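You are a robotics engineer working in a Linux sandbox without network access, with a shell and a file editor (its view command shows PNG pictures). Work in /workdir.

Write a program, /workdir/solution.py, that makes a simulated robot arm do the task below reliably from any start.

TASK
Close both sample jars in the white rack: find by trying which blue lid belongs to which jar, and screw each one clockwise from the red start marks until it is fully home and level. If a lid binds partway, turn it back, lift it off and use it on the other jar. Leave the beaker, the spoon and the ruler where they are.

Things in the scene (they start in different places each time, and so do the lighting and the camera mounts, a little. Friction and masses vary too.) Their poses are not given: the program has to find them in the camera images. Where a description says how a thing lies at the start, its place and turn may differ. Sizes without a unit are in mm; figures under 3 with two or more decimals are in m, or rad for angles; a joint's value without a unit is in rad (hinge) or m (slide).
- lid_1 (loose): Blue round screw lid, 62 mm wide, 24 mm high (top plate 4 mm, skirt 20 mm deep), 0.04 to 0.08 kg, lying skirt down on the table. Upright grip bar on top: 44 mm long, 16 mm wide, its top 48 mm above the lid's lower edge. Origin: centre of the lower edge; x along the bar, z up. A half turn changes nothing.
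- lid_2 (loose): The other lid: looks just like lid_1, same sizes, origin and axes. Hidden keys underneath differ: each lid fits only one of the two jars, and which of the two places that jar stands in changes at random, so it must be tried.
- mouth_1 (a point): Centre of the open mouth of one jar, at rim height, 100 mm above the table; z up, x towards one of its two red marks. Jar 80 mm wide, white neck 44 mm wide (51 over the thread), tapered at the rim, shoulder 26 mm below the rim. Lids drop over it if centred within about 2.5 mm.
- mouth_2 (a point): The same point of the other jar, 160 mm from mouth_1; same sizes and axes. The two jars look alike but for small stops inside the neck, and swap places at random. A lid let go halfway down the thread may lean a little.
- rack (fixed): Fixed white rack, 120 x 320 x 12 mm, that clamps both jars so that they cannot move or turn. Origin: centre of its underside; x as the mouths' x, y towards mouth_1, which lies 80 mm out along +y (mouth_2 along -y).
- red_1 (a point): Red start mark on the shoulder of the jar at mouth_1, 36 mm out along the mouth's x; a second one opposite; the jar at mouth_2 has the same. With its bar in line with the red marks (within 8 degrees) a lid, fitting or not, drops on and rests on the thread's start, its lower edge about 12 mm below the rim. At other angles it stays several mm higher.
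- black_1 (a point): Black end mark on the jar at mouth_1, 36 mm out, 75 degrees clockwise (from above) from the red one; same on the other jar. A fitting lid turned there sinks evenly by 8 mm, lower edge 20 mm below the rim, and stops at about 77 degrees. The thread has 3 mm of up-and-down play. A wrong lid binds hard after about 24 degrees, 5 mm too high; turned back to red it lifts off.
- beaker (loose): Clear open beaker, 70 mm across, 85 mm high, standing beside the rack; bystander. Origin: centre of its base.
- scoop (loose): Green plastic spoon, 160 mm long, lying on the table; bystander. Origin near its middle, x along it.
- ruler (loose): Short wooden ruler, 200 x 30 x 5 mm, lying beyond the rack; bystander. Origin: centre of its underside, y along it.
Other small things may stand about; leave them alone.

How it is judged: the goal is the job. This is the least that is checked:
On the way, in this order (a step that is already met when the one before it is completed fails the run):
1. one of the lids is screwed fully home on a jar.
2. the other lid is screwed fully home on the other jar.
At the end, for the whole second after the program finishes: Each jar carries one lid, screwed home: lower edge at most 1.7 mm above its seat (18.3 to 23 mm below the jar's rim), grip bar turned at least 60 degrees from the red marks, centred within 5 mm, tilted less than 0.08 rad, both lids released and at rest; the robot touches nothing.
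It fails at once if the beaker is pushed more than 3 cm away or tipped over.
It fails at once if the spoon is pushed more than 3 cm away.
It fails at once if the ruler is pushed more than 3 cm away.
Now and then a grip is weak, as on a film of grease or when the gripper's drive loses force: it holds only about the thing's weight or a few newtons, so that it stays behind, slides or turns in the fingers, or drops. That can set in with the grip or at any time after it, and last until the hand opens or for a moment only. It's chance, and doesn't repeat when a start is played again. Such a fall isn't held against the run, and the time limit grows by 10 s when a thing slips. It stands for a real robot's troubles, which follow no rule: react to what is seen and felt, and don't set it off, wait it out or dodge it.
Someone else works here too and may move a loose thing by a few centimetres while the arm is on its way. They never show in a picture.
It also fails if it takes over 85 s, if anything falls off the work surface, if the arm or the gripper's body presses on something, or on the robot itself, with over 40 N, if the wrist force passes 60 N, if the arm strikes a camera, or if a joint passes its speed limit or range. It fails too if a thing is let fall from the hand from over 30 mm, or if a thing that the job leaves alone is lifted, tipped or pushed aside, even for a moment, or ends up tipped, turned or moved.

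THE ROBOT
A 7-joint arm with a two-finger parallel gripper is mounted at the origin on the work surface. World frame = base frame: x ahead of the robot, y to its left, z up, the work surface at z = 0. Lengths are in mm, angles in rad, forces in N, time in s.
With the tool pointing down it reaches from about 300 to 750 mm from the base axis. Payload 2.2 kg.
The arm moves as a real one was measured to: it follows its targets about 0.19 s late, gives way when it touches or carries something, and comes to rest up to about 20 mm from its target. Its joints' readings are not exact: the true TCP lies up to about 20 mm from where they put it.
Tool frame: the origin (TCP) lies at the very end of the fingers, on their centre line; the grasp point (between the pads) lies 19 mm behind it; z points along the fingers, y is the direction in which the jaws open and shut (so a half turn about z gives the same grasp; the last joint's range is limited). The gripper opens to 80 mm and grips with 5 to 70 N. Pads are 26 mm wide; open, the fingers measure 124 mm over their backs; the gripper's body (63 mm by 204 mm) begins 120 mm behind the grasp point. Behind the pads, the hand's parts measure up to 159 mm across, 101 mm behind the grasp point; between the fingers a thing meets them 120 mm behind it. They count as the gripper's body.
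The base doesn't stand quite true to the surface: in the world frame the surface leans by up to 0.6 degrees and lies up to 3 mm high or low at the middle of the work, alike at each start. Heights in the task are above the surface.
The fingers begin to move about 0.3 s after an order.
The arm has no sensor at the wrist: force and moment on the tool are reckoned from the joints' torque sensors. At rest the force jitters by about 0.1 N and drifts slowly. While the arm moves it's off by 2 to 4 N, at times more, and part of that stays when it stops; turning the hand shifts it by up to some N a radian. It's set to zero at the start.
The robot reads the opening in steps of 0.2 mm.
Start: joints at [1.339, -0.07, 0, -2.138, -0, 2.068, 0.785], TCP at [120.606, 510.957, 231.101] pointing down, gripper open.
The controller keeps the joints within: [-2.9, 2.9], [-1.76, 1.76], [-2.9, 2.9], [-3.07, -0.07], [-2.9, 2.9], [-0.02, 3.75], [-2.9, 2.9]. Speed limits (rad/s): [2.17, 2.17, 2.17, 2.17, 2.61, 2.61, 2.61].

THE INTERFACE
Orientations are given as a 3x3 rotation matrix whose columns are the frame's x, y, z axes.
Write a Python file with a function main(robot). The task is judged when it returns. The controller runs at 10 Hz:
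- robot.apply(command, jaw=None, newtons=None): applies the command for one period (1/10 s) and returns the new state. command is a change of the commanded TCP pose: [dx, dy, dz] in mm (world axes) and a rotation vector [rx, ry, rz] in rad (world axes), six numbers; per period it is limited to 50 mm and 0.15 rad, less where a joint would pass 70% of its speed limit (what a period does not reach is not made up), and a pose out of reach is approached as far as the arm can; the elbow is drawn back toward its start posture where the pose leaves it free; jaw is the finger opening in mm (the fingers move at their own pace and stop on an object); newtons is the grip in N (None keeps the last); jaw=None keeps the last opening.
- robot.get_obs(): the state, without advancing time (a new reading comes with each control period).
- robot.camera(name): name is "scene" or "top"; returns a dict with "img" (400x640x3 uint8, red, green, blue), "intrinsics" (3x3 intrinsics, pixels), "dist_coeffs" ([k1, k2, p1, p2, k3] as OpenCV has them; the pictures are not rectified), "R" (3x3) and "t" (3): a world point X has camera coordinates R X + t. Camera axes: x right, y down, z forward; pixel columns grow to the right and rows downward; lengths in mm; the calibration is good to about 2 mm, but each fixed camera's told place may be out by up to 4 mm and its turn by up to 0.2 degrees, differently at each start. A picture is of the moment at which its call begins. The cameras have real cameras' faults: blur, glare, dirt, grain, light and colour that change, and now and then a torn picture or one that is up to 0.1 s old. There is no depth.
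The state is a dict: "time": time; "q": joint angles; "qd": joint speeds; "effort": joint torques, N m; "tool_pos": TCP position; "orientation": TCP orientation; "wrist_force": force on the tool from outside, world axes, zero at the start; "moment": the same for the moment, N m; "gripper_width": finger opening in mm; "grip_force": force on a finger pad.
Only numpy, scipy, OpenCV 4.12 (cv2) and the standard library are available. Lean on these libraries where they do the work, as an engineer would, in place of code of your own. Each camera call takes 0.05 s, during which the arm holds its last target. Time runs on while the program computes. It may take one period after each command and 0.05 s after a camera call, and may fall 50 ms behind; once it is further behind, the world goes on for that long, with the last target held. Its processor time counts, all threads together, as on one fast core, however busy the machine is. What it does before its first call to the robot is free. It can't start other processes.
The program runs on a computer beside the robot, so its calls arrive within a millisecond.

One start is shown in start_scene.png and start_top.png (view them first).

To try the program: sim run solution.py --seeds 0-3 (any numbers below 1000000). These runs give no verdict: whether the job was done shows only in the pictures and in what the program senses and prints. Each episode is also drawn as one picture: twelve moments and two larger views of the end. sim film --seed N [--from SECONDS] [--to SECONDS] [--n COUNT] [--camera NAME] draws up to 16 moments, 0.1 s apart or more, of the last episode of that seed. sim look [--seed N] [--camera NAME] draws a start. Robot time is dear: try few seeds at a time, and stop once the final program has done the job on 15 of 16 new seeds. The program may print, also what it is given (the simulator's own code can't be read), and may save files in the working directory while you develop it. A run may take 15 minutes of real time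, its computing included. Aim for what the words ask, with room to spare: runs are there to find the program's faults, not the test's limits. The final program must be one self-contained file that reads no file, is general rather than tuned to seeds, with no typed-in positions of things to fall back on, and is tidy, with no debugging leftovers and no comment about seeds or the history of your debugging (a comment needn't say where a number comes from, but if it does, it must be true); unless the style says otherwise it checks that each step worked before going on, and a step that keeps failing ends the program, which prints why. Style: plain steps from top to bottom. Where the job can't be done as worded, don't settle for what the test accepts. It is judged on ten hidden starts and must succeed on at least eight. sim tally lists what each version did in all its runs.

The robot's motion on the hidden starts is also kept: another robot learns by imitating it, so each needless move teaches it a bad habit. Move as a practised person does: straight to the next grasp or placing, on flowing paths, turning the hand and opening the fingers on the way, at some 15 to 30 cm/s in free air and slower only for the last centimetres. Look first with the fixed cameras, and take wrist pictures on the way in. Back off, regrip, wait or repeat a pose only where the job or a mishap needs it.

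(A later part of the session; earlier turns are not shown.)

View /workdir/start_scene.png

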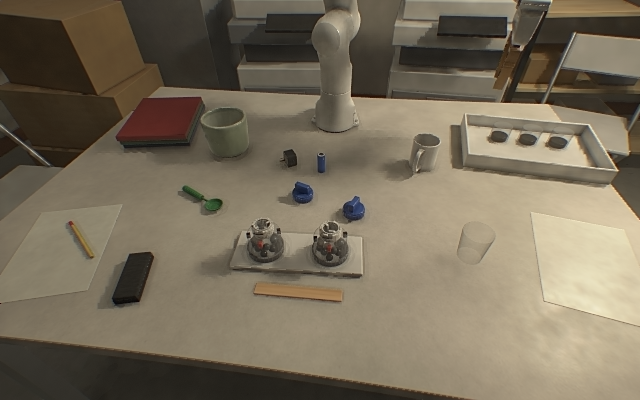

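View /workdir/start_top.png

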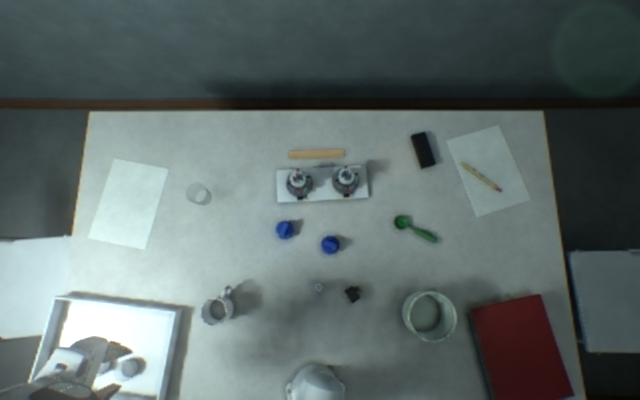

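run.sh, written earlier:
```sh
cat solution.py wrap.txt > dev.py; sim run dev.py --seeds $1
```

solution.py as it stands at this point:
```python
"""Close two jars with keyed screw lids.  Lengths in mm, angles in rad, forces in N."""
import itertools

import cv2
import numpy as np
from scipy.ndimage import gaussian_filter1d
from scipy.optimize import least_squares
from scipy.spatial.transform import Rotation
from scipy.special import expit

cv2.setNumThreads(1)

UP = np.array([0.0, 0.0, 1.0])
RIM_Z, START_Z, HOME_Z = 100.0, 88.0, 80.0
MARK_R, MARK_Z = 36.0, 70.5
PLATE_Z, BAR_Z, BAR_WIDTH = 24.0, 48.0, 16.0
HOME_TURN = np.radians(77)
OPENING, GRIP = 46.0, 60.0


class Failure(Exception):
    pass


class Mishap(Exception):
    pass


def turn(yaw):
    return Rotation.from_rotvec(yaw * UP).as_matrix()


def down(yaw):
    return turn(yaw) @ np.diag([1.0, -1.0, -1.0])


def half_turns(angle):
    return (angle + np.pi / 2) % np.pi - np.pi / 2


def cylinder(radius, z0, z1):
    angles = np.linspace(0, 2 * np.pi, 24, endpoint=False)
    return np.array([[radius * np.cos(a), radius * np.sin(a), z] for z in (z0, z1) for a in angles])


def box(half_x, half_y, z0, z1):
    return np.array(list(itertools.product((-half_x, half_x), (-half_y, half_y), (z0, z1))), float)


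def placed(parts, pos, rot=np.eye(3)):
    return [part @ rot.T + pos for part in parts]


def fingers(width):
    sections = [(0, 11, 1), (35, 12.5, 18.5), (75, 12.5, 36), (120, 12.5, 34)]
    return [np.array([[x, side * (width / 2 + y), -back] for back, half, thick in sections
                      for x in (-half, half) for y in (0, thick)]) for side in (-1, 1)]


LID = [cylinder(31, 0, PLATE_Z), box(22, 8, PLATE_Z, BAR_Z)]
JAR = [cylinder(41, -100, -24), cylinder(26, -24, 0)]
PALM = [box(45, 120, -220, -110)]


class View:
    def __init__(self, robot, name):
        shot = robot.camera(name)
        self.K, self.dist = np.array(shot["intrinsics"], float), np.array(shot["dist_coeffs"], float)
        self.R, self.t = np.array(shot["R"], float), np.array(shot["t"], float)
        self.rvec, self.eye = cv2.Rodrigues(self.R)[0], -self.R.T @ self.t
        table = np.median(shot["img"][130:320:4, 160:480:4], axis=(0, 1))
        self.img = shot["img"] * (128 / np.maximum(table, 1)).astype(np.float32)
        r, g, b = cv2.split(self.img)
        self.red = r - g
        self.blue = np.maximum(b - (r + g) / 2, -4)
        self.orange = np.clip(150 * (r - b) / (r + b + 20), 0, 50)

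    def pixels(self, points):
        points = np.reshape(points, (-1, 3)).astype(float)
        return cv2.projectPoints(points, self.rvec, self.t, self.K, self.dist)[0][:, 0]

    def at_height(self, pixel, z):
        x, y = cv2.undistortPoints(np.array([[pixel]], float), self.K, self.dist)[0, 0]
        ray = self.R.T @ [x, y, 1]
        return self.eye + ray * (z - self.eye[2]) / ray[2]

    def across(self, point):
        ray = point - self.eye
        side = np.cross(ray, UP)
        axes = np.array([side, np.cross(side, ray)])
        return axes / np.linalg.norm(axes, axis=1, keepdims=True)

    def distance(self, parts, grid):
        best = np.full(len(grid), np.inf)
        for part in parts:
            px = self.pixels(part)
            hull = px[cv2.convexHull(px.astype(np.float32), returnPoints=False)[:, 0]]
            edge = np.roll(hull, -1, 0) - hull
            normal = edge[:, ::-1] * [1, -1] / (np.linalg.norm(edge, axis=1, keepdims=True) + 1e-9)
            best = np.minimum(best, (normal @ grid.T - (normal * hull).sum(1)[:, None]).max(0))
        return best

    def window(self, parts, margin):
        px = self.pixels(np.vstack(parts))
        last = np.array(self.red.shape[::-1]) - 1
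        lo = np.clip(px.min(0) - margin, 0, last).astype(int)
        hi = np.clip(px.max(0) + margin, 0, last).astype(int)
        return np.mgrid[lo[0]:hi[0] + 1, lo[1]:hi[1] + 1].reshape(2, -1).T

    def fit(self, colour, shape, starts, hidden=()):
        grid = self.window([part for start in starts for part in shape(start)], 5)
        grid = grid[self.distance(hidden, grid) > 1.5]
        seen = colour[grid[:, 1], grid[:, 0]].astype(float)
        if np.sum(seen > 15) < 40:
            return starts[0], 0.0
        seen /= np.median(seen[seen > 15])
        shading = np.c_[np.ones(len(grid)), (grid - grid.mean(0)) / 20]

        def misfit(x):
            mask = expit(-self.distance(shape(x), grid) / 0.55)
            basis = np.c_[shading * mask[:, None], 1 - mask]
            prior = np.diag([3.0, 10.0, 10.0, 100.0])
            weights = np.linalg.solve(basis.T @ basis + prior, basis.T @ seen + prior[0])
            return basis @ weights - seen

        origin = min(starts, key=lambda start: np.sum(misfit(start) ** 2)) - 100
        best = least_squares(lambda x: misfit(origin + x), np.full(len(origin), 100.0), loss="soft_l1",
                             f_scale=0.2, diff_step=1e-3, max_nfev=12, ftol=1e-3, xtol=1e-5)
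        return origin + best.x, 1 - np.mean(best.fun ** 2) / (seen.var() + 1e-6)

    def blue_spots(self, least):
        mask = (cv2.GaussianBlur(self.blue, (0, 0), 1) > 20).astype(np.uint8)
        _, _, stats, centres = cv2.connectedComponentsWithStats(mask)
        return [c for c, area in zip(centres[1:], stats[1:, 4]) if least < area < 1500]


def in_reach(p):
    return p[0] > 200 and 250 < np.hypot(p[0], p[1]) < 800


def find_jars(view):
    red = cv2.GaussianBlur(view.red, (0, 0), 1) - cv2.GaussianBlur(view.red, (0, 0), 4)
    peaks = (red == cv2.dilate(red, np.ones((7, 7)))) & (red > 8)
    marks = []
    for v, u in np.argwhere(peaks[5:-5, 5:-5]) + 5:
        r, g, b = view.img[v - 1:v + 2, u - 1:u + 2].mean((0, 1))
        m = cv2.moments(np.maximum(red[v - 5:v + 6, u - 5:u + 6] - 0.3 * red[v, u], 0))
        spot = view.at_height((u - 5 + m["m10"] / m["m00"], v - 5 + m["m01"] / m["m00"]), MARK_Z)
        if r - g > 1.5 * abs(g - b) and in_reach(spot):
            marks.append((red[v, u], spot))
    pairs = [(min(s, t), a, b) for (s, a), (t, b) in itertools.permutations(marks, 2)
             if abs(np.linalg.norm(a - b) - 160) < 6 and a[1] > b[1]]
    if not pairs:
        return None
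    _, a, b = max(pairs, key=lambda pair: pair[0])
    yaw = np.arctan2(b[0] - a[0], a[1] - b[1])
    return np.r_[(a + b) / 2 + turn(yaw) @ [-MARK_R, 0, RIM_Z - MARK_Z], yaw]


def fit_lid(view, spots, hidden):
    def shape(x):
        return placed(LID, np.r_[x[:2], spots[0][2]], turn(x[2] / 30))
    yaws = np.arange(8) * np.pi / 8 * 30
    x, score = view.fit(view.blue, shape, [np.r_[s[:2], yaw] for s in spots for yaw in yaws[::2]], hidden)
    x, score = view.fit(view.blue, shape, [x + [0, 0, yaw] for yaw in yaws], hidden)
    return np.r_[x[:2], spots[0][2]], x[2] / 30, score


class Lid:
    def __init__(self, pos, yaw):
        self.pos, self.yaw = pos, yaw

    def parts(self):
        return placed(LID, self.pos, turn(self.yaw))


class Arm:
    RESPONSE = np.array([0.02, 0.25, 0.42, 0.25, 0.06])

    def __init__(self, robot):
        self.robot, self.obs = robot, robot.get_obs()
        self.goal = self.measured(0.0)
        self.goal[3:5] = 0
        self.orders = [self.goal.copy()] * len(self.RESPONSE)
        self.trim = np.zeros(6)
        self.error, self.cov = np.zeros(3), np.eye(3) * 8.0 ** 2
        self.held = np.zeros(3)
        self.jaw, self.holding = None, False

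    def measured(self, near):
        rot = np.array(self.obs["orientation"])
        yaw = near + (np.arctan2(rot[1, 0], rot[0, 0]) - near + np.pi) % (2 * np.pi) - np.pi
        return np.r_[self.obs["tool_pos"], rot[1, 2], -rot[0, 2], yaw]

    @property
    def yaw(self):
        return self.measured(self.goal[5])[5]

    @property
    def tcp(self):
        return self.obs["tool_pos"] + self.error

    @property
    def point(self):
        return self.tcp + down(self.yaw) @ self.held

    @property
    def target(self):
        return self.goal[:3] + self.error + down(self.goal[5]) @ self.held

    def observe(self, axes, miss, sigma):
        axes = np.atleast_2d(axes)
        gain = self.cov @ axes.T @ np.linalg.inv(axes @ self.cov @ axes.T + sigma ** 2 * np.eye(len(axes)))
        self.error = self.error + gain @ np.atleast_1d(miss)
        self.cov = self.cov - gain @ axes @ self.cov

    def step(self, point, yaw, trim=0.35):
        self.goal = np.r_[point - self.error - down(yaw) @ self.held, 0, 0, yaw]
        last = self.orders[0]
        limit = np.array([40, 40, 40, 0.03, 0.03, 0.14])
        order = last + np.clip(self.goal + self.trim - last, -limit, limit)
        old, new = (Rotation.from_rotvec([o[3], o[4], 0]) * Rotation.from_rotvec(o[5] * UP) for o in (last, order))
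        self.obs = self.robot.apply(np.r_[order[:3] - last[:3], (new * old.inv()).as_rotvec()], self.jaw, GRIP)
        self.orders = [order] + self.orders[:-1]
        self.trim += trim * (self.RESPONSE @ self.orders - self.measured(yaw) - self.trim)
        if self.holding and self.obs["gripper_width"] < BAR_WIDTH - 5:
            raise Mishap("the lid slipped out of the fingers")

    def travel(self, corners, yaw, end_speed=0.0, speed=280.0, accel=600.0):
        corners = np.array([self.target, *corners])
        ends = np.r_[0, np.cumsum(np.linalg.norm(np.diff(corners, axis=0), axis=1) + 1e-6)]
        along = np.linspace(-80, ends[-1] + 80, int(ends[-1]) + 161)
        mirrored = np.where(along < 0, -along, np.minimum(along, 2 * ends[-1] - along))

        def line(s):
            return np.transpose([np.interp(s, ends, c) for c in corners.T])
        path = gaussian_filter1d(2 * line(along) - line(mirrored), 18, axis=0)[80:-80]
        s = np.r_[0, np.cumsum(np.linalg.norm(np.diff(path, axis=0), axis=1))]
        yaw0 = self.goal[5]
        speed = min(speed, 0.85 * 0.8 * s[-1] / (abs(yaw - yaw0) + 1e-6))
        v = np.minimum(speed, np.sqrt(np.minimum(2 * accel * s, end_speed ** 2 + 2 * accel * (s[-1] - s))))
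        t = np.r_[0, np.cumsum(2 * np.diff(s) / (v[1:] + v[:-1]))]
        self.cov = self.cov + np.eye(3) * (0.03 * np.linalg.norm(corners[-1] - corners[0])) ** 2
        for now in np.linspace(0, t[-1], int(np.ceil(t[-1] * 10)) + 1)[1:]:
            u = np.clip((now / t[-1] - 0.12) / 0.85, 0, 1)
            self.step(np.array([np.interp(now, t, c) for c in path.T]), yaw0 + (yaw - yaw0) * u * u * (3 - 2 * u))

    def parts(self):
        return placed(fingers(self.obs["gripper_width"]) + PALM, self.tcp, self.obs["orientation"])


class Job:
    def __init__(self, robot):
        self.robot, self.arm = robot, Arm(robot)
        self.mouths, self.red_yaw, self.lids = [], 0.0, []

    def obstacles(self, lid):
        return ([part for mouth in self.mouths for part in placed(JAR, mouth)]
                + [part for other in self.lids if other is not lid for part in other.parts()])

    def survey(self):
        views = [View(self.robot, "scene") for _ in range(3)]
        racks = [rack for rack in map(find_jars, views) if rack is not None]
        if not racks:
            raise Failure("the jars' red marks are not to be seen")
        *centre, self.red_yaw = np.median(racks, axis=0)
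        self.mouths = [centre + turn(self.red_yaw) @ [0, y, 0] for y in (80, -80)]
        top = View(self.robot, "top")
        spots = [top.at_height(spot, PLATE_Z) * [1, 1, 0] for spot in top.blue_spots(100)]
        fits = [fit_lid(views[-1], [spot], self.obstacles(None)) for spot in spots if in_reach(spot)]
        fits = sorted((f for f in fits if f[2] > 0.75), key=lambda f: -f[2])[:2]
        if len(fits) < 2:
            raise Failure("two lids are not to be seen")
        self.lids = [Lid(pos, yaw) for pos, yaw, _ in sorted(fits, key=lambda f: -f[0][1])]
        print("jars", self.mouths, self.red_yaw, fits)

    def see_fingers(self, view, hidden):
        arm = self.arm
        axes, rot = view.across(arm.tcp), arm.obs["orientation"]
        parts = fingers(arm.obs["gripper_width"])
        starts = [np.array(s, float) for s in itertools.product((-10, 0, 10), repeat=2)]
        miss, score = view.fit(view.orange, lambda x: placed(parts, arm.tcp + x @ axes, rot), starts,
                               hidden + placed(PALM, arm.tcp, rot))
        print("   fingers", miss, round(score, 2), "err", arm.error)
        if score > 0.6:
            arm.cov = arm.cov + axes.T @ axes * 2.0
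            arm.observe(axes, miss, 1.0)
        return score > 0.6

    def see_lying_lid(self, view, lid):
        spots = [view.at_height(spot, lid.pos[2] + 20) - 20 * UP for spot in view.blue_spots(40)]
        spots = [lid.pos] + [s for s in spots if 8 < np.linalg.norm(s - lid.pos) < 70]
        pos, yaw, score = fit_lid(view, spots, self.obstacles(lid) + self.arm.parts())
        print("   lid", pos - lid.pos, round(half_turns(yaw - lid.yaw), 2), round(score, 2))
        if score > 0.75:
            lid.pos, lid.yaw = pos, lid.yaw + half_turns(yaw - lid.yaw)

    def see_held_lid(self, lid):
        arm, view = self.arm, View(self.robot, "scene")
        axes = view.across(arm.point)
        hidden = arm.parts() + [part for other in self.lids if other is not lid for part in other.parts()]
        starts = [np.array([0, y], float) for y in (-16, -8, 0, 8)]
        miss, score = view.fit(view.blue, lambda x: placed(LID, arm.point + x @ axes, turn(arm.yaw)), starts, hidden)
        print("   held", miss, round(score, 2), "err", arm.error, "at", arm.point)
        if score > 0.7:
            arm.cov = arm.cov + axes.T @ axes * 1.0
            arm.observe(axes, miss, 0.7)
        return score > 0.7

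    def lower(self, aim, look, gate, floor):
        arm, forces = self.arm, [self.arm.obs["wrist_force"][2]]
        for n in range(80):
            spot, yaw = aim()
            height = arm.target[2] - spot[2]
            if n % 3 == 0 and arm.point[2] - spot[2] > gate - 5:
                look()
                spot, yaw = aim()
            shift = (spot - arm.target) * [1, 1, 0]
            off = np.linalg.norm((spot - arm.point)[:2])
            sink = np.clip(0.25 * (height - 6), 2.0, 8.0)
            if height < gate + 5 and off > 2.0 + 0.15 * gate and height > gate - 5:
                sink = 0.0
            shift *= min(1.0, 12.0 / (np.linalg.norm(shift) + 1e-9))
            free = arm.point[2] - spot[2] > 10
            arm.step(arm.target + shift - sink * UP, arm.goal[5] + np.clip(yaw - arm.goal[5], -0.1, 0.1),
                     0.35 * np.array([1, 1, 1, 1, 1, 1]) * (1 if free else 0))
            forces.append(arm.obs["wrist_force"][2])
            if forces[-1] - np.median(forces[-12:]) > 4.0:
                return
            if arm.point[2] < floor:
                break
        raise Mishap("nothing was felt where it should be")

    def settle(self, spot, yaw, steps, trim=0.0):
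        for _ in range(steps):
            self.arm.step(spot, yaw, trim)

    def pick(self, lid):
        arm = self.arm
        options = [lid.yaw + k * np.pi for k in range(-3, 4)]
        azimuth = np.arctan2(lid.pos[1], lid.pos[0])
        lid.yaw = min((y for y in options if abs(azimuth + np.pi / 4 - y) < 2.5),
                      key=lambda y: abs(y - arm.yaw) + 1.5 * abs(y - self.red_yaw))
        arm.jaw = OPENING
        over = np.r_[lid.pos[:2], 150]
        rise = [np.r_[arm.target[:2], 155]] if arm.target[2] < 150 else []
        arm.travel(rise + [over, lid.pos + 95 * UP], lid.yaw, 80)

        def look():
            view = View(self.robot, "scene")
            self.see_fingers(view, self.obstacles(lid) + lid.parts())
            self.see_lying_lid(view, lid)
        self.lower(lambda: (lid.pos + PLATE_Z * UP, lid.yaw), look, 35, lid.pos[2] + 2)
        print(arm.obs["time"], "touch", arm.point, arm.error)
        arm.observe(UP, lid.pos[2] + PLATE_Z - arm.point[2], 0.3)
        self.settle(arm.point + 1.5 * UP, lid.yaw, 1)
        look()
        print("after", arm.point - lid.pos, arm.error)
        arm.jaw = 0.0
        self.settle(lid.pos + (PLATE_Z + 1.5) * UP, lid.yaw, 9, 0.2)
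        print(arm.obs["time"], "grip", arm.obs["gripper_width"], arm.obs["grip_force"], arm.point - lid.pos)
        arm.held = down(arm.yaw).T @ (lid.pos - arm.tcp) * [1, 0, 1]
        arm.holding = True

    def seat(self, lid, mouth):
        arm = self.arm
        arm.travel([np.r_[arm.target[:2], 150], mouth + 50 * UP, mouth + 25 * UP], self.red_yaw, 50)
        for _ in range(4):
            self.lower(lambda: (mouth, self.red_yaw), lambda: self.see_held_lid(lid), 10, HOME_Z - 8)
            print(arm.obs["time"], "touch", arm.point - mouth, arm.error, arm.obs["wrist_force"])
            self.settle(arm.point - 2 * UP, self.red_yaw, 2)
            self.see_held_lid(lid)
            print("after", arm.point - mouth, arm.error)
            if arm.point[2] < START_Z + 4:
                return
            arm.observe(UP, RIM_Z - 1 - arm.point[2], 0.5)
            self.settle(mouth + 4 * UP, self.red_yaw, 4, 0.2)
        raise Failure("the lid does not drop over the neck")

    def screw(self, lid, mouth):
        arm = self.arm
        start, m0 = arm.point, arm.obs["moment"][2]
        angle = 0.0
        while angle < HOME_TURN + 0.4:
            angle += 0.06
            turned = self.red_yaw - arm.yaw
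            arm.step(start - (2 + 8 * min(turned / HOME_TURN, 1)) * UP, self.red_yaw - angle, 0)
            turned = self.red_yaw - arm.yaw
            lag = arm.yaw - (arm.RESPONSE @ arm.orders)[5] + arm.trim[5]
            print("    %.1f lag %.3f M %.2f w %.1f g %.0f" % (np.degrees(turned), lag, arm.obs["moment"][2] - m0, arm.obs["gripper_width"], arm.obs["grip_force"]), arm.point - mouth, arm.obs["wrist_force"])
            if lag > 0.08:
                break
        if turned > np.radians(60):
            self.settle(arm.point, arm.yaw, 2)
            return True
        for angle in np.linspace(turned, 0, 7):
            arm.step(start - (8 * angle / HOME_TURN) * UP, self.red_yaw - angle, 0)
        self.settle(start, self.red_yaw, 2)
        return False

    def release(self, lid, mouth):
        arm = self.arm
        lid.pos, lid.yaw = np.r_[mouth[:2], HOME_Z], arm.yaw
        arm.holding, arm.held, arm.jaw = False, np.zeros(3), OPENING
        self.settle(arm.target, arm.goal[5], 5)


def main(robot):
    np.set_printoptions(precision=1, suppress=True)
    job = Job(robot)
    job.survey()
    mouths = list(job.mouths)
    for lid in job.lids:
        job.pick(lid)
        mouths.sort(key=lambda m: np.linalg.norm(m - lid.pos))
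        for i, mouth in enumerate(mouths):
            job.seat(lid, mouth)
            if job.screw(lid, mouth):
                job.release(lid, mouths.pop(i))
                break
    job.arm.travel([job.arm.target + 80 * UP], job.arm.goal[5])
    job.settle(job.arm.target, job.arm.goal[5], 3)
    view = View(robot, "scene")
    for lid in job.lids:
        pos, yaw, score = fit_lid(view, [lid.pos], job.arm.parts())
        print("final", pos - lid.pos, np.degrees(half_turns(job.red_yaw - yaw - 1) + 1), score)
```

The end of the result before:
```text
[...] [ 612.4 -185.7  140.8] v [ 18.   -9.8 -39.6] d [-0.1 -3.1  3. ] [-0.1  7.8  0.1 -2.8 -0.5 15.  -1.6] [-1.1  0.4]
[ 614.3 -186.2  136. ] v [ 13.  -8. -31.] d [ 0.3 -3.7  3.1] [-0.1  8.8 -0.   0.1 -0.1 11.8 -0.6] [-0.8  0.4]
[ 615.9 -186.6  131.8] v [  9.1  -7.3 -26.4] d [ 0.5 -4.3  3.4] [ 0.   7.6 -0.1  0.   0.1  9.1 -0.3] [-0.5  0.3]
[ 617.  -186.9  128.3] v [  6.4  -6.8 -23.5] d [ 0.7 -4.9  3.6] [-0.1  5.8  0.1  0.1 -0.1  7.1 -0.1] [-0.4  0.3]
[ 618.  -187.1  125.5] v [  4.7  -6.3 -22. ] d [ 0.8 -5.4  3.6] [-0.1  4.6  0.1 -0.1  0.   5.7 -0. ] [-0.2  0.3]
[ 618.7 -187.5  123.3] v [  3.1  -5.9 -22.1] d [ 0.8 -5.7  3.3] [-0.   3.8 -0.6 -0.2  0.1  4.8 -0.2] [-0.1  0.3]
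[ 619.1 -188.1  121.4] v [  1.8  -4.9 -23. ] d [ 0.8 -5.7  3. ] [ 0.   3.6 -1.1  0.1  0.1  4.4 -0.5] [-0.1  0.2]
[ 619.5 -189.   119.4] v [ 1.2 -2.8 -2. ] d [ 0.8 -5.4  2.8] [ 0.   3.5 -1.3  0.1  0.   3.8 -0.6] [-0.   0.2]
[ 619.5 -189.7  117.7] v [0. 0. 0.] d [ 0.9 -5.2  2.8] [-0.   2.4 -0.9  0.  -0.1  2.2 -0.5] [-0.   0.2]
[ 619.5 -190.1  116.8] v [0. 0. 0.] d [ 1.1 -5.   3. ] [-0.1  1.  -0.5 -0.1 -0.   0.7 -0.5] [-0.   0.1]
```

```bash
cd /workdir; cat > solution.py <<'E'
"""Close two sample jars with their keyed screw lids.

The fixed cameras find the jars and the lids.  The scene camera guides the fingers onto a
lid and the lid onto a jar, touch gives the heights, and the wrist torque tells a lid that
binds from one that is home.  Lengths are in mm, angles in rad, forces in N, torques in N m.
"""
import itertools

import cv2
import numpy as np
from scipy.ndimage import gaussian_filter1d
from scipy.optimize import least_squares
from scipy.spatial.transform import Rotation
from scipy.special import expit

cv2.setNumThreads(1)

UP = np.array([0.0, 0.0, 1.0])
FLAT = np.array([1.0, 1.0, 0.0])

RACK_Z, RIM_Z = 12.0, 100.0
START_Z, HOME_Z = 88.0, 80.0      # a lid's lower edge on the thread's start, and screwed home
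ON_THREAD_Z = 93.0                # lower than this, a lid has dropped over the neck
MARK_R, MARK_Z = 36.0, 69.0       # the middle of a red mark as the scene camera sees it
PLATE_Z, BAR_Z = 24.0, 48.0       # tops of a lid's plate and bar
HOME_TURN = np.radians(77)

OPENING, GRIP = 46.0, 60.0
STOP_TORQUE = 0.6
ATTEMPTS = 5

# The arm's links (modified Denavit-Hartenberg: a, d, twist in quarter turns), and the
# errors of its joint readings as fitted to pictures of the fingers.
LINKS = [(0, 333, 0), (0, 0, -1), (0, 316, 1), (82.5, 0, 1), (-82.5, 384, -1), (0, 0, 1), (88, 0, 1)]
JOINT_ERRORS = np.array([0.0112, 0.0058, -0.0004, -0.0064, 0.0126, -0.021, 0.0])
TABLE_Z = -4.0


class Failure(Exception):
    """The job cannot go on."""


class Mishap(Exception):
    """A step went wrong; the lid has to be found and picked up again."""


# ------------------------------------------------------------------ geometry

def turn(yaw):
    return Rotation.from_rotvec(yaw * UP).as_matrix()


def down(yaw):
    return turn(yaw) @ np.diag([1.0, -1.0, -1.0])


def half_turn(angle):
    """The smallest angle that is the same for a thing that a half turn does not change."""
    return (angle + np.pi / 2) % np.pi - np.pi / 2


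def apart(a, b):
    return np.linalg.norm((a - b)[:2])


def in_reach(p):
    return p[0] > 200 and 250 < np.hypot(p[0], p[1]) < 800


def cylinder(radius, z0, z1):
    angles = np.linspace(0, 2 * np.pi, 24, endpoint=False)
    return np.array([[radius * np.cos(a), radius * np.sin(a), z] for z in (z0, z1) for a in angles])


def box(half_x, half_y, z0, z1):
    return np.array(list(itertools.product((-half_x, half_x), (-half_y, half_y), (z0, z1))), float)


def fingers(width):
    sections = [(0, 11, 1), (35, 12.5, 18.5), (75, 12.5, 36), (120, 12.5, 34)]
    return [np.array([[x, side * (width / 2 + y), -back] for back, half, thick in sections
                      for x in (-half, half) for y in (0, thick)]) for side in (-1, 1)]


def placed(parts, pos, rot=np.eye(3)):
    return [part @ rot.T + pos for part in parts]


# A shape is a list of convex parts, each given by its corner points.
LID = [cylinder(31, 0, PLATE_Z), box(22, 8, PLATE_Z, BAR_Z)]
JAR = [cylinder(41, -100, -24), cylinder(26, -24, 0)]
PALM = [box(36, 105, -200, -118)]


class Lid:
    def __init__(self, pos, yaw):
        self.pos, self.yaw = pos, yaw

    def parts(self):
        return placed(LID, self.pos, turn(self.yaw))


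# ------------------------------------------------------------------ seeing

class View:
    """One picture, balanced so that the table is mid grey, with its camera model."""

    def __init__(self, robot, name):
        shot = robot.camera(name)
        self.K, self.dist = np.array(shot["intrinsics"], float), np.array(shot["dist_coeffs"], float)
        self.R, self.t = np.array(shot["R"], float), np.array(shot["t"], float)
        self.rvec, self.eye = cv2.Rodrigues(self.R)[0], -self.R.T @ self.t
        table = np.median(shot["img"][130:320:4, 160:480:4], axis=(0, 1))
        self.img = shot["img"] * (128 / np.maximum(table, 1)).astype(np.float32)
        r, g, b = cv2.split(self.img)
        self.red = r - g
        self.blue = np.maximum(b - (r + g) / 2, -4)
        self.orange = np.clip(150 * (r - b) / (r + b + 20), 0, 50)

    def pixels(self, points):
        points = np.reshape(points, (-1, 3)).astype(float)
        return cv2.projectPoints(points, self.rvec, self.t, self.K, self.dist)[0][:, 0]

    def at_height(self, pixel, z):
        x, y = cv2.undistortPoints(np.array([[pixel]], float), self.K, self.dist)[0, 0]
        ray = self.R.T @ [x, y, 1]
        return self.eye + ray * (z - self.eye[2]) / ray[2]

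    def across(self, point):
        """The two directions in which a shift of the point shows in the picture."""
        side = np.cross(point - self.eye, UP)
        axes = np.array([side, np.cross(side, point - self.eye)])
        return axes / np.linalg.norm(axes, axis=1, keepdims=True)

    def distance(self, parts, grid):
        """How many pixels each grid point lies outside a shape's outline; negative inside."""
        nearest = np.full(len(grid), np.inf)
        for part in parts:
            px = self.pixels(part)
            hull = px[cv2.convexHull(px.astype(np.float32), returnPoints=False)[:, 0]]
            edge = np.roll(hull, -1, 0) - hull
            normal = edge[:, ::-1] * [1, -1] / (np.linalg.norm(edge, axis=1, keepdims=True) + 1e-9)
            nearest = np.minimum(nearest, (normal @ grid.T - (normal * hull).sum(1)[:, None]).max(0))
        return nearest

    def window(self, parts, margin):
        px, last = self.pixels(np.vstack(parts)), np.array(self.red.shape[::-1]) - 1
        lo, hi = np.clip([px.min(0) - margin, px.max(0) + margin], 0, last).astype(int)
        return np.mgrid[lo[0]:hi[0] + 1, lo[1]:hi[1] + 1].reshape(2, -1).T

    def share_seen(self, parts, hidden):
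        grid = self.window(parts, 0)
        return np.mean(self.distance(hidden, grid[self.distance(parts, grid) < 0]) > 0)

    def fit(self, colour, shape, starts, hidden):
        """Fit the outline of shape(x) to a colour map, leaving out what the hidden parts cover.

        Returns x and a score, which is 1 for a perfect match.
        """
        starts = np.array(starts, float)
        grid = self.window([part for start in starts for part in shape(start)], 5)
        grid = grid[self.distance(hidden, grid) > 1.5]
        seen = colour[grid[:, 1], grid[:, 0]].astype(float)
        if np.sum(seen > 15) < 40:
            return starts[0], 0.0
        seen /= np.median(seen[seen > 15])
        shading = np.c_[np.ones(len(grid)), (grid - grid.mean(0)) / 20]
        prior = np.diag([3.0, 10.0, 10.0, 100.0])

        def misfit(x):
            mask = expit(-self.distance(shape(x), grid) / 0.55)
            basis = np.c_[shading * mask[:, None], 1 - mask]
            return basis @ np.linalg.solve(basis.T @ basis + prior, basis.T @ seen + prior[0]) - seen

        # The solver's difference steps are relative, so the unknowns are counted from 100.
        origin = min(starts, key=lambda start: np.sum(misfit(start) ** 2)) - 100
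        best = least_squares(lambda x: misfit(origin + x), np.full(len(origin), 100.0), loss="soft_l1",
                             f_scale=0.2, diff_step=1e-3, max_nfev=12, ftol=1e-3, xtol=1e-5)
        return origin + best.x, 1 - np.mean(best.fun ** 2) / (seen.var() + 1e-6)

    def blue_spots(self, z, least_area):
        """Where lids with their lower edge at height z would have to be to give the blue patches."""
        mask = (cv2.GaussianBlur(self.blue, (0, 0), 1) > 20).astype(np.uint8)
        _, _, stats, centres = cv2.connectedComponentsWithStats(mask)
        spots = [self.at_height(centre, z + 20) - 20 * UP
                 for centre, area in zip(centres[1:], stats[1:, cv2.CC_STAT_AREA]) if least_area < area < 1500]
        return [spot for spot in spots if in_reach(spot)]


def find_rack(view):
    """The point midway between the mouths and the red marks' yaw, from the two nearer red marks."""
    red = cv2.GaussianBlur(view.red, (0, 0), 1) - cv2.GaussianBlur(view.red, (0, 0), 4)
    peaks = (red == cv2.dilate(red, np.ones((7, 7)))) & (red > 8)
    marks = []
    for v, u in np.argwhere(peaks[5:-5, 5:-5]) + 5:
        r, g, b = view.img[v - 1:v + 2, u - 1:u + 2].mean((0, 1))
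        m = cv2.moments(np.maximum(red[v - 5:v + 6, u - 5:u + 6] - 0.3 * red[v, u], 0))
        spot = view.at_height((u - 5 + m["m10"] / m["m00"], v - 5 + m["m01"] / m["m00"]), MARK_Z)
        if r - g > 1.5 * abs(g - b) and in_reach(spot):
            marks.append((red[v, u], spot))
    pairs = [(min(s, t), a, b) for (s, a), (t, b) in itertools.permutations(marks, 2)
             if abs(apart(a, b) - 160) < 6 and a[1] > b[1]]
    if not pairs:
        return None
    _, a, b = max(pairs, key=lambda pair: pair[0])
    yaw = np.arctan2(b[0] - a[0], a[1] - b[1])
    return np.r_[(a + b) / 2 + turn(yaw) @ [-MARK_R, 0, RIM_Z - MARK_Z], yaw]


def fit_lid(view, spot, hidden, free=np.eye(3)[:2]):
    """The lid that best matches the picture near a spot, shifted along the free axes, and its score."""
    def lid(x):
        return Lid(spot + x[1:] @ free, x[0] / 30)

    x = np.zeros(1 + len(free))
    for count in (4, 12):
        starts = [np.r_[x[0] + 30 * np.pi * k / count, x[1:]] for k in range(count)]
        x, score = view.fit(view.blue, lambda x: lid(x).parts(), starts, hidden)
    return lid(x), score


# ------------------------------------------------------------------ moving

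class Arm:
    """Steers a point (the fingertips' middle, or the held lid's origin) and the hand's yaw.

    A pose is x, y, z, two small tilts and the yaw.  `trim` makes up for friction and sag;
    `error` is what sight and touch say must be added to the joints' idea of the position.
    """
    RESPONSE = np.array([0.02, 0.25, 0.42, 0.25, 0.06])   # how the last five orders show in the pose

    def __init__(self, robot):
        self.robot, self.pose = robot, np.zeros(6)
        self.read(robot.get_obs())
        self.goal = self.pose.copy()
        self.orders = np.tile(self.pose, (len(self.RESPONSE), 1))
        self.trim = np.zeros(6)
        self.error, self.cov = np.zeros(3), np.diag([5.0, 5.0, 2.0]) ** 2
        self.held = np.zeros(3)
        self.jaw, self.holding = None, False

    def read(self, obs):
        frame, origin, shift, twist = Rotation.identity(), np.zeros(3), np.zeros(3), np.zeros(3)
        for (a, d, quarters), q, dq in zip(LINKS, obs["q"], JOINT_ERRORS):
            frame = frame * Rotation.from_euler("XZ", [quarters * np.pi / 2, q])
            origin = origin + frame.apply([a * np.cos(q), -a * np.sin(q), d])
            twist += frame.apply(UP) * dq
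            shift += np.cross(frame.apply(UP) * dq, obs["tool_pos"] - origin)
        self.rot = Rotation.from_rotvec(twist).as_matrix() @ obs["orientation"]
        yaw = np.unwrap([self.pose[5], np.arctan2(self.rot[1, 0], self.rot[0, 0])])[1]
        last = self.pose
        self.pose = np.r_[obs["tool_pos"] + shift - TABLE_Z * UP, self.rot[1, 2], -self.rot[0, 2], yaw]
        self.velocity = (self.pose - last)[:3] * 10
        self.width, self.squeeze = obs["gripper_width"], obs["grip_force"]
        self.lift, self.torque = obs["wrist_force"][2], obs["moment"][2]
        self.time = obs["time"]  #DEBUG

    @property
    def yaw(self):
        return self.pose[5]

    @property
    def tcp(self):
        return self.pose[:3] + self.error

    @property
    def point(self):
        return self.tcp + self.rot @ self.held

    @property
    def target(self):
        return self.goal[:3] + self.error + down(self.goal[5]) @ self.held

    @property
    def behind(self):
        """How far the pose falls short of where the orders would have brought it in free air."""
        return self.RESPONSE @ self.orders - self.trim - self.pose

    def parts(self):
        return placed(fingers(self.width) + PALM, self.tcp, self.rot)

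    def correct(self, axes, miss, sigma):
        """Kalman update of `error`: the point was found `miss` further along the axes."""
        axes = np.atleast_2d(axes)
        gain = self.cov @ axes.T @ np.linalg.inv(axes @ self.cov @ axes.T + sigma ** 2 * np.eye(len(axes)))
        self.error = self.error + gain @ np.atleast_1d(miss)
        self.cov = self.cov - gain @ axes @ self.cov + np.diag([0.3, 0.3, 0.02])

    def step(self, point, yaw, learn=0.0):
        """One control period towards a point and yaw; `learn` is the rate at which the trim adapts."""
        self.goal = np.r_[point - self.error - down(yaw) @ self.held, 0, 0, yaw]
        last, limit = self.orders[0], np.array([35, 35, 35, 0.01, 0.01, 0.14])
        order = last + np.clip(self.goal + self.trim - last, -limit, limit)
        old, new = (Rotation.from_rotvec(o[3:] * FLAT) * Rotation.from_rotvec(o[5] * UP) for o in (last, order))
        self.read(self.robot.apply(np.r_[(order - last)[:3], (new * old.inv()).as_rotvec()], self.jaw, GRIP))
        self.orders = np.vstack([order, self.orders[:-1]])
        self.trim += learn * self.behind
        if self.holding and self.width < 9:
            raise Mishap("the lid slipped out of the fingers")

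    def stay(self, periods):
        for _ in range(periods):
            self.step(self.target, self.goal[5])

    def travel(self, corners, yaw, end_speed=0.0, speed=280.0, accel=500.0):
        """Follow straight legs with rounded corners, turning the hand on the way."""
        corners = np.array([self.target, *corners])
        ends = np.r_[0, np.cumsum(np.linalg.norm(np.diff(corners, axis=0), axis=1) + 1e-3)]
        along = np.linspace(0, ends[-1], int(ends[-1]) + 3)
        path = np.transpose([np.interp(along, ends, c) for c in corners.T])
        path = np.pad(path, ((90, 90), (0, 0)), "reflect", reflect_type="odd")
        path = gaussian_filter1d(path, 22, axis=0)[90:-90]
        s = np.r_[0, np.cumsum(np.linalg.norm(np.diff(path, axis=0), axis=1) + 1e-6)]
        yaw0, lift = self.goal[5], self.lift
        speed = min(speed, max(s[-1], 20) / (abs(yaw - yaw0) + 1e-6))
        v = np.minimum(speed, np.sqrt(np.minimum(2 * accel * s, end_speed ** 2 + 2 * accel * (s[-1] - s))))
        t = np.r_[0, np.cumsum(2 * np.diff(s) / (v[1:] + v[:-1]))]
        for now in np.linspace(0, t[-1], int(np.ceil(t[-1] * 10)) + 1)[1:]:
            share = np.interp(now / t[-1], [0.2, 0.95], [0, 1])
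            self.step(np.array([np.interp(now, t, c) for c in path.T]),
                      yaw0 + (yaw - yaw0) * share * share * (3 - 2 * share), 0.2)
            if abs(self.lift - lift) > 18:
                raise Mishap("the hand caught on something")

    def lower(self, aim, floor, look=None, gate=None):
        """Go down onto aim() = (point, yaw) until something is felt.

        Above the height `gate` it looks as it goes, and passes the gate only when in line.
        """
        forces, waited = [self.lift], 0
        for n in range(100):
            if look and n % 3 == 1 and self.point[2] > gate:
                look()
            spot, yaw = aim()
            off = apart(spot, self.point) + 25 * abs(yaw - self.yaw)
            sink = np.clip(0.2 * (self.target[2] - spot[2]), 2.2, 7.0)
            if gate and waited < 15 and self.point[2] > gate - 5 and off > 1.5 + 0.12 * (self.target[2] - spot[2]):
                sink = np.clip(0.25 * (self.target[2] - gate), 0.3, sink)
                waited += 1
            shift = (spot - self.target) * FLAT
            shift *= min(1.0, 12.0 / (np.linalg.norm(shift) + 1e-9))
            height = self.point[2] - spot[2]
            learn = np.array([0.5, 0.5, 0.3 * (height > 12), 0.1, 0.1, 0.3]) * (height > -3)
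            self.step(self.target + shift - sink * UP, self.goal[5] + np.clip(yaw - self.goal[5], -0.1, 0.1), learn)
            print("      %.2f" % self.time, self.point - spot, "F %.1f b %.1f" % (self.lift - np.median(forces), self.behind[2])) if VERB else 0  #DEBUG
            push = self.lift - np.median(forces)
            if push > 8 or (self.velocity[2] > -7 and (push > 2.5 and self.behind[2] < -1.5 or self.behind[2] < -9)):
                return
            forces.append(self.lift)
            if self.point[2] < floor:
                break
        raise Mishap("nothing was felt where it should have been")


# ------------------------------------------------------------------ the job

class Job:
    def __init__(self, robot):
        self.robot, self.arm = robot, Arm(robot)
        self.mouths, self.red_yaw, self.lids = [], 0.0, []

    def other_lids(self, lid):
        return [part for other in self.lids if other is not lid for part in other.parts()]

    def jars(self):
        return [part for mouth in self.mouths for part in placed(JAR, mouth)]

    def jar_under(self, point):
        return next((i for i, mouth in enumerate(self.mouths) if apart(mouth, point) < 25), None)

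    def cover(self, lid):
        """All that may hide a lid, or the fingers next to it, from the scene camera."""
        return self.other_lids(lid) + (self.jars() if self.jar_under(lid.pos) is None else [])

    def survey(self):
        """Find the jars and the lids, and settle which lid goes first."""
        racks, found = [], []
        for _ in range(8):
            scene = View(self.robot, "scene")
            racks += [rack for rack in [find_rack(scene)] if rack is not None]
            if len(racks) < 3:
                continue
            *centre, self.red_yaw = np.median(racks, axis=0)
            self.mouths = [centre + turn(self.red_yaw) @ [0, y, 0] for y in (80, -80)]
            fits = [fit_lid(scene, spot, self.jars()) for spot in View(self.robot, "top").blue_spots(0, 100)]
            found = [lid for lid, score in sorted(fits, key=lambda fit: -fit[1]) if score > 0.8][:2]
            if len(found) == 2 and apart(found[0].pos, found[1].pos) > 55:
                break
        else:
            raise Failure("the two jars and the two lids are not all to be seen")
        # The nearer lid goes first, unless a closed jar would hide the other from the camera.
        closed = self.jars() + [part for m in self.mouths for part in placed(LID, m * FLAT + HOME_Z * UP)]
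        self.lids = sorted(found, key=lambda lid: (min(scene.share_seen(lid.parts(), closed), 0.6),
                                                   apart(lid.pos, self.arm.tcp)))
        print("jars", self.mouths, self.red_yaw, [(l.pos, round(l.yaw, 2), round(s, 2)) for l, s in fits])  #DEBUG

    def see_fingers(self, view, lid):
        arm = self.arm
        axes, parts = view.across(arm.tcp), fingers(arm.width)
        miss, score = view.fit(view.orange, lambda x: placed(parts, arm.tcp + x @ axes, arm.rot),
                               list(itertools.product((0, -10, 10), repeat=2)),
                               self.cover(lid) + lid.parts() + placed(PALM, arm.tcp, arm.rot))
        print("   fingers", miss, round(score, 2), "err", arm.error)  #DEBUG
        if score > 0.65:
            arm.correct(axes, miss, 1.0 + 0.03 * np.linalg.norm(arm.velocity))

    def see_lying_lid(self, view, lid):
        """Follow a lid on the table, which may have been moved."""
        hidden = self.cover(lid) + self.arm.parts()
        shift, score = view.fit(view.blue, lambda x: placed(lid.parts(), np.r_[x, 0]), [(0, 0)], hidden)
        print("   lid", shift, round(score, 2))  #DEBUG
        if score > 0.8 and np.linalg.norm(shift) < 5:
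            lid.pos = lid.pos + np.r_[shift, 0]
            return
        spots = [spot for spot in view.blue_spots(lid.pos[2], 40) if apart(spot, lid.pos) < 80]
        seen, score = max((fit_lid(view, spot, hidden) for spot in spots + [lid.pos]), key=lambda fit: fit[1])
        print("   lid moved", seen.pos - lid.pos, half_turn(seen.yaw - lid.yaw), round(score, 2))  #DEBUG
        if score > 0.8:
            lid.pos, lid.yaw = seen.pos, lid.yaw + half_turn(seen.yaw - lid.yaw)

    def see_held_lid(self, lid):
        arm, view = self.arm, View(self.robot, "scene")
        axes = view.across(arm.point)
        miss, score = view.fit(view.blue, lambda x: placed(LID, arm.point + x @ axes, turn(arm.yaw)),
                               [(0, 0), (0, -10), (0, 10)], arm.parts() + self.other_lids(lid))
        print("   held", miss, round(score, 2), "err", arm.error, "at", arm.point)  #DEBUG
        if score > 0.75:
            sigma = 0.7 + 0.03 * np.linalg.norm(arm.velocity)
            if np.linalg.norm(miss) > 3 + sigma:   # it has shifted in the fingers
                arm.cov = arm.cov + np.eye(3) * (miss @ miss) / 2
            arm.correct(axes, miss, sigma)

    def go_over(self, spot, yaw, end_speed):
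        """Up, across and down to a spot, clear of the jars."""
        start = self.arm.target
        line = np.linspace(start, spot, 30)
        passes_lid = any(lid.pos[2] > 50 and apart(p, lid.pos) < 90 for lid in self.lids for p in line)
        cruise = max(165.0 if passes_lid else 140.0, spot[2] + 15)
        room = min(apart(start, mouth) for mouth in self.mouths) - 95
        lean = np.clip(room / (apart(start, spot) + 1e-6), 0, 0.3)
        rise = [(start + lean * (spot - start)) * FLAT + cruise * UP] if start[2] < cruise else []
        legs = rise + [spot * FLAT + cruise * UP] if apart(start, spot) > 20 else []
        self.arm.travel(legs + [spot], yaw, end_speed)

    def pick(self, lid):
        """Straddle the bar, feel the lid's top with the fingertips, and grip."""
        arm, on_jar = self.arm, self.jar_under(lid.pos) is not None
        if on_jar:
            lid.yaw = self.red_yaw - 0.7 + half_turn(lid.yaw - self.red_yaw + 0.7)
        else:
            mid_range = np.arctan2(lid.pos[1], lid.pos[0]) + np.pi / 4   # of the last joint
            yaws = [yaw for yaw in half_turn(lid.yaw) + np.pi * np.arange(-1, 2) if abs(yaw - mid_range) < 2.4]
            lid.yaw = min(yaws, key=lambda yaw: abs(yaw - arm.yaw) + 1.5 * abs(yaw - self.red_yaw))

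        def look():
            view = View(self.robot, "scene")
            if not on_jar:
                self.see_lying_lid(view, lid)
            self.see_fingers(view, lid)

        arm.jaw = OPENING
        self.go_over(lid.pos + (BAR_Z + 35) * UP, lid.yaw, 70)
        arm.lower(lambda: (lid.pos + PLATE_Z * UP, lid.yaw), lid.pos[2] + 8, look, lid.pos[2] + BAR_Z + 6)
        high = arm.tcp[2] - lid.pos[2] - PLATE_Z
        print(arm.time, "TOUCH", arm.tcp, "high", round(high, 1), "raw", round(arm.pose[2] - PLATE_Z, 1), arm.error)  #DEBUG
        if high > 14:
            raise Mishap("the fingers came down on something")
        if lid.pos[2] == 0 and abs(high) < 6:
            arm.correct(UP, -high, 0.5)
        lid.pos = lid.pos * FLAT + (arm.tcp[2] - PLATE_Z) * UP
        arm.jaw = 0.0
        arm.step(arm.point + UP, arm.goal[5])
        look()
        for _ in range(15):
            width = arm.width
            arm.stay(1)
            if arm.width < 25 and abs(arm.width - width) < 0.5:
                break
        print(arm.time, "grip", arm.width, round(arm.squeeze), arm.point - lid.pos)  #DEBUG
        if not 10 < arm.width < 18 or arm.squeeze < 12:
            raise Mishap("the fingers have no firm hold of the bar")
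        arm.held = arm.rot.T @ (lid.pos - arm.tcp) * [1, 0, 1]
        arm.holding = True

    def let_go(self):
        arm = self.arm
        arm.holding, arm.held, arm.jaw = False, np.zeros(3), OPENING
        arm.step(arm.point, arm.yaw)
        for _ in range(12):
            if arm.width > 24:
                return
            arm.stay(1)
        raise Failure("the fingers do not open")

    def seat(self, lid, mouth):
        """Carry the lid to a jar and set it on the thread's start, its bar in line with the red marks."""
        arm = self.arm
        self.go_over(mouth + 28 * UP, self.red_yaw, 50)
        arm.lower(lambda: (mouth, self.red_yaw), HOME_Z - 6, lambda: self.see_held_lid(lid), RIM_Z + 4)
        print(arm.time, "SEAT", arm.point - mouth, arm.error)  #DEBUG
        if arm.point[2] < ON_THREAD_Z:
            return
        # It stands on the rim: slide it to the middle, then in widening circles, until it drops.
        self.see_held_lid(lid)
        arm.correct(UP, RIM_Z - 1 - arm.point[2], 2.0)
        rim = arm.point[2]
        for n in range(50):
            circle = turn(0.45 * n) @ [max(0.0, 0.14 * (n - 8)), 0, 0]
            arm.step(mouth * FLAT + circle + (rim - 7) * UP, self.red_yaw, np.array([0.4, 0.4, 0, 0, 0, 0.2]))
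            print("      slide", arm.point - mouth, round(arm.lift, 1))  #DEBUG
            if arm.point[2] < rim - 2.5:
                spot = arm.point * FLAT + RIM_Z * UP
                arm.lower(lambda: (spot, self.red_yaw), HOME_Z - 6)
                break
        print(arm.time, "SEAT2", arm.point - mouth, arm.error)  #DEBUG
        if arm.point[2] > ON_THREAD_Z:
            raise Mishap("the lid does not drop over the neck")

    def screw(self):
        """Turn clockwise to a stop.  True if that is home; a lid that binds is turned back to red."""
        arm = self.arm
        start, width, torques = arm.point, arm.width, [arm.torque]
        order = first = self.red_yaw - arm.yaw
        while arm.torque - np.median(torques[-10:]) < STOP_TORQUE:
            torques.append(arm.torque)
            turned = self.red_yaw - arm.yaw
            if arm.width > width + 4 or turned > HOME_TURN + 0.4:
                raise Mishap("the lid does not turn with the fingers")
            order += 0.07 if turned < HOME_TURN - 0.2 else 0.04
            sink = (START_Z - HOME_Z) * (min(order, HOME_TURN) - first) / HOME_TURN
            arm.step(start - (4 + sink) * UP, self.red_yaw - order)
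            print("      %.1f lag %.3f M %.2f w %.1f g %.0f F %.1f" % (np.degrees(self.red_yaw - arm.yaw), arm.behind[5], arm.torque - torques[0], arm.width, arm.squeeze, arm.lift), arm.point - start)  #DEBUG
        turned = self.red_yaw - arm.yaw
        print(arm.time, "STOP", round(np.degrees(turned), 1), arm.point)  #DEBUG
        if turned > HOME_TURN - 0.1:
            return True
        if turned > HOME_TURN - 0.45:
            raise Mishap("the lid stopped short of the black marks")
        for back in np.r_[np.linspace(turned, 0, 6), 0]:
            arm.step(start * FLAT + START_Z * UP, self.red_yaw - back, np.array([0, 0, 0, 0, 0, 0.2]))
        return False

    def find_again(self, lid):
        """After a mishap: free the hand and see where the lid has got to."""
        arm, jar = self.arm, self.jar_under(self.arm.point)
        if arm.holding and arm.width > 9 and arm.point[2] > ON_THREAD_Z:
            arm.holding = False
            table = lid.pos * FLAT
            self.go_over(table + 25 * UP, arm.goal[5], 50)
            arm.lower(lambda: (table, arm.goal[5]), -30)
            jar = None
        self.let_go()
        guess = arm.tcp * FLAT if jar is None else self.mouths[jar]
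        arm.travel([arm.target * FLAT + max(arm.target[2], 110 if jar is None else 180) * UP], arm.goal[5])
        for k in range(2):
            if self.identify(lid, [guess]):
                return
        # Swing the arm out of the top camera's way.
        side = 1 if arm.tcp[1] > np.mean(self.mouths, axis=0)[1] else -1
        self.go_over(turn(side * 0.95) @ [480, 0, 220], side * 0.95, 0)
        for k in range(3):
            if self.identify(lid, View(self.robot, "top").blue_spots(40, 100)):
                return
        raise Failure("the lid is not to be found lying skirt down")

    def identify(self, lid, spots):
        """Look for the lid near the spots: on a jar, on the rack or on the table."""
        view, fits = View(self.robot, "scene"), []
        hidden = self.other_lids(lid) + self.arm.parts()
        for spot in spots:
            jar = self.jar_under(spot)
            if jar is not None:
                fits.append(fit_lid(view, self.mouths[jar] * FLAT + START_Z * UP, hidden, UP[None]))
                continue
            on_rack = np.all(np.abs(turn(-self.red_yaw) @ (spot - np.mean(self.mouths, axis=0)))[:2] < [60, 160])
            fits.append(fit_lid(view, spot * FLAT + RACK_Z * on_rack * UP, hidden + self.jars()))
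        print("   identify", [(l.pos, round(l.yaw, 2), round(s, 2)) for l, s in fits])  #DEBUG
        seen, score = max(fits, key=lambda fit: fit[1], default=(None, 0.0))
        if score > 0.8:
            lid.pos, lid.yaw = seen.pos, seen.yaw
        return score > 0.8

    def close_a_jar(self, lid, open_jars):
        """Try the lid on the open jars, the nearer first.  Returns the jar that it closed."""
        arm = self.arm
        jars = sorted(open_jars, key=lambda jar: apart(self.mouths[jar], lid.pos))
        for _ in range(ATTEMPTS):
            try:
                self.pick(lid)
                for _ in open_jars:
                    jar = self.jar_under(arm.point)
                    if jar is None or arm.point[2] > ON_THREAD_Z or jar != jars[0]:
                        self.seat(lid, self.mouths[jars[0]])
                    if self.screw():
                        lid.pos, lid.yaw = self.mouths[jars[0]] * FLAT + HOME_Z * UP, self.red_yaw - HOME_TURN
                        self.let_go()
                        return jars[0]
                    jars.reverse()
                raise Mishap("the lid binds on every open jar")
            except Mishap as mishap:
                print(f"Mishap: {mishap}.")
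                self.find_again(lid)
        raise Failure(f"a lid is not home after {ATTEMPTS} attempts")


VERB = 0  #DEBUG
def main(robot):
    np.set_printoptions(precision=1, suppress=True)  #DEBUG
    job = Job(robot)
    job.survey()
    open_jars = [0, 1]
    for lid in job.lids:
        open_jars.remove(job.close_a_jar(lid, open_jars))
    job.arm.travel([job.arm.target + 70 * UP], job.arm.goal[5])
    job.arm.stay(2)
    view = View(robot, "scene")
    for lid in job.lids:
        seen, score = fit_lid(view, lid.pos, job.arm.parts())  #DEBUG
        print("FINAL", seen.pos - lid.pos, np.degrees(half_turn(job.red_yaw - seen.yaw - 1) + 1), score)  #DEBUG
E
sed -i 's/^VERB = 0/VERB = 1/' solution.py; sh run.sh 0-1
```

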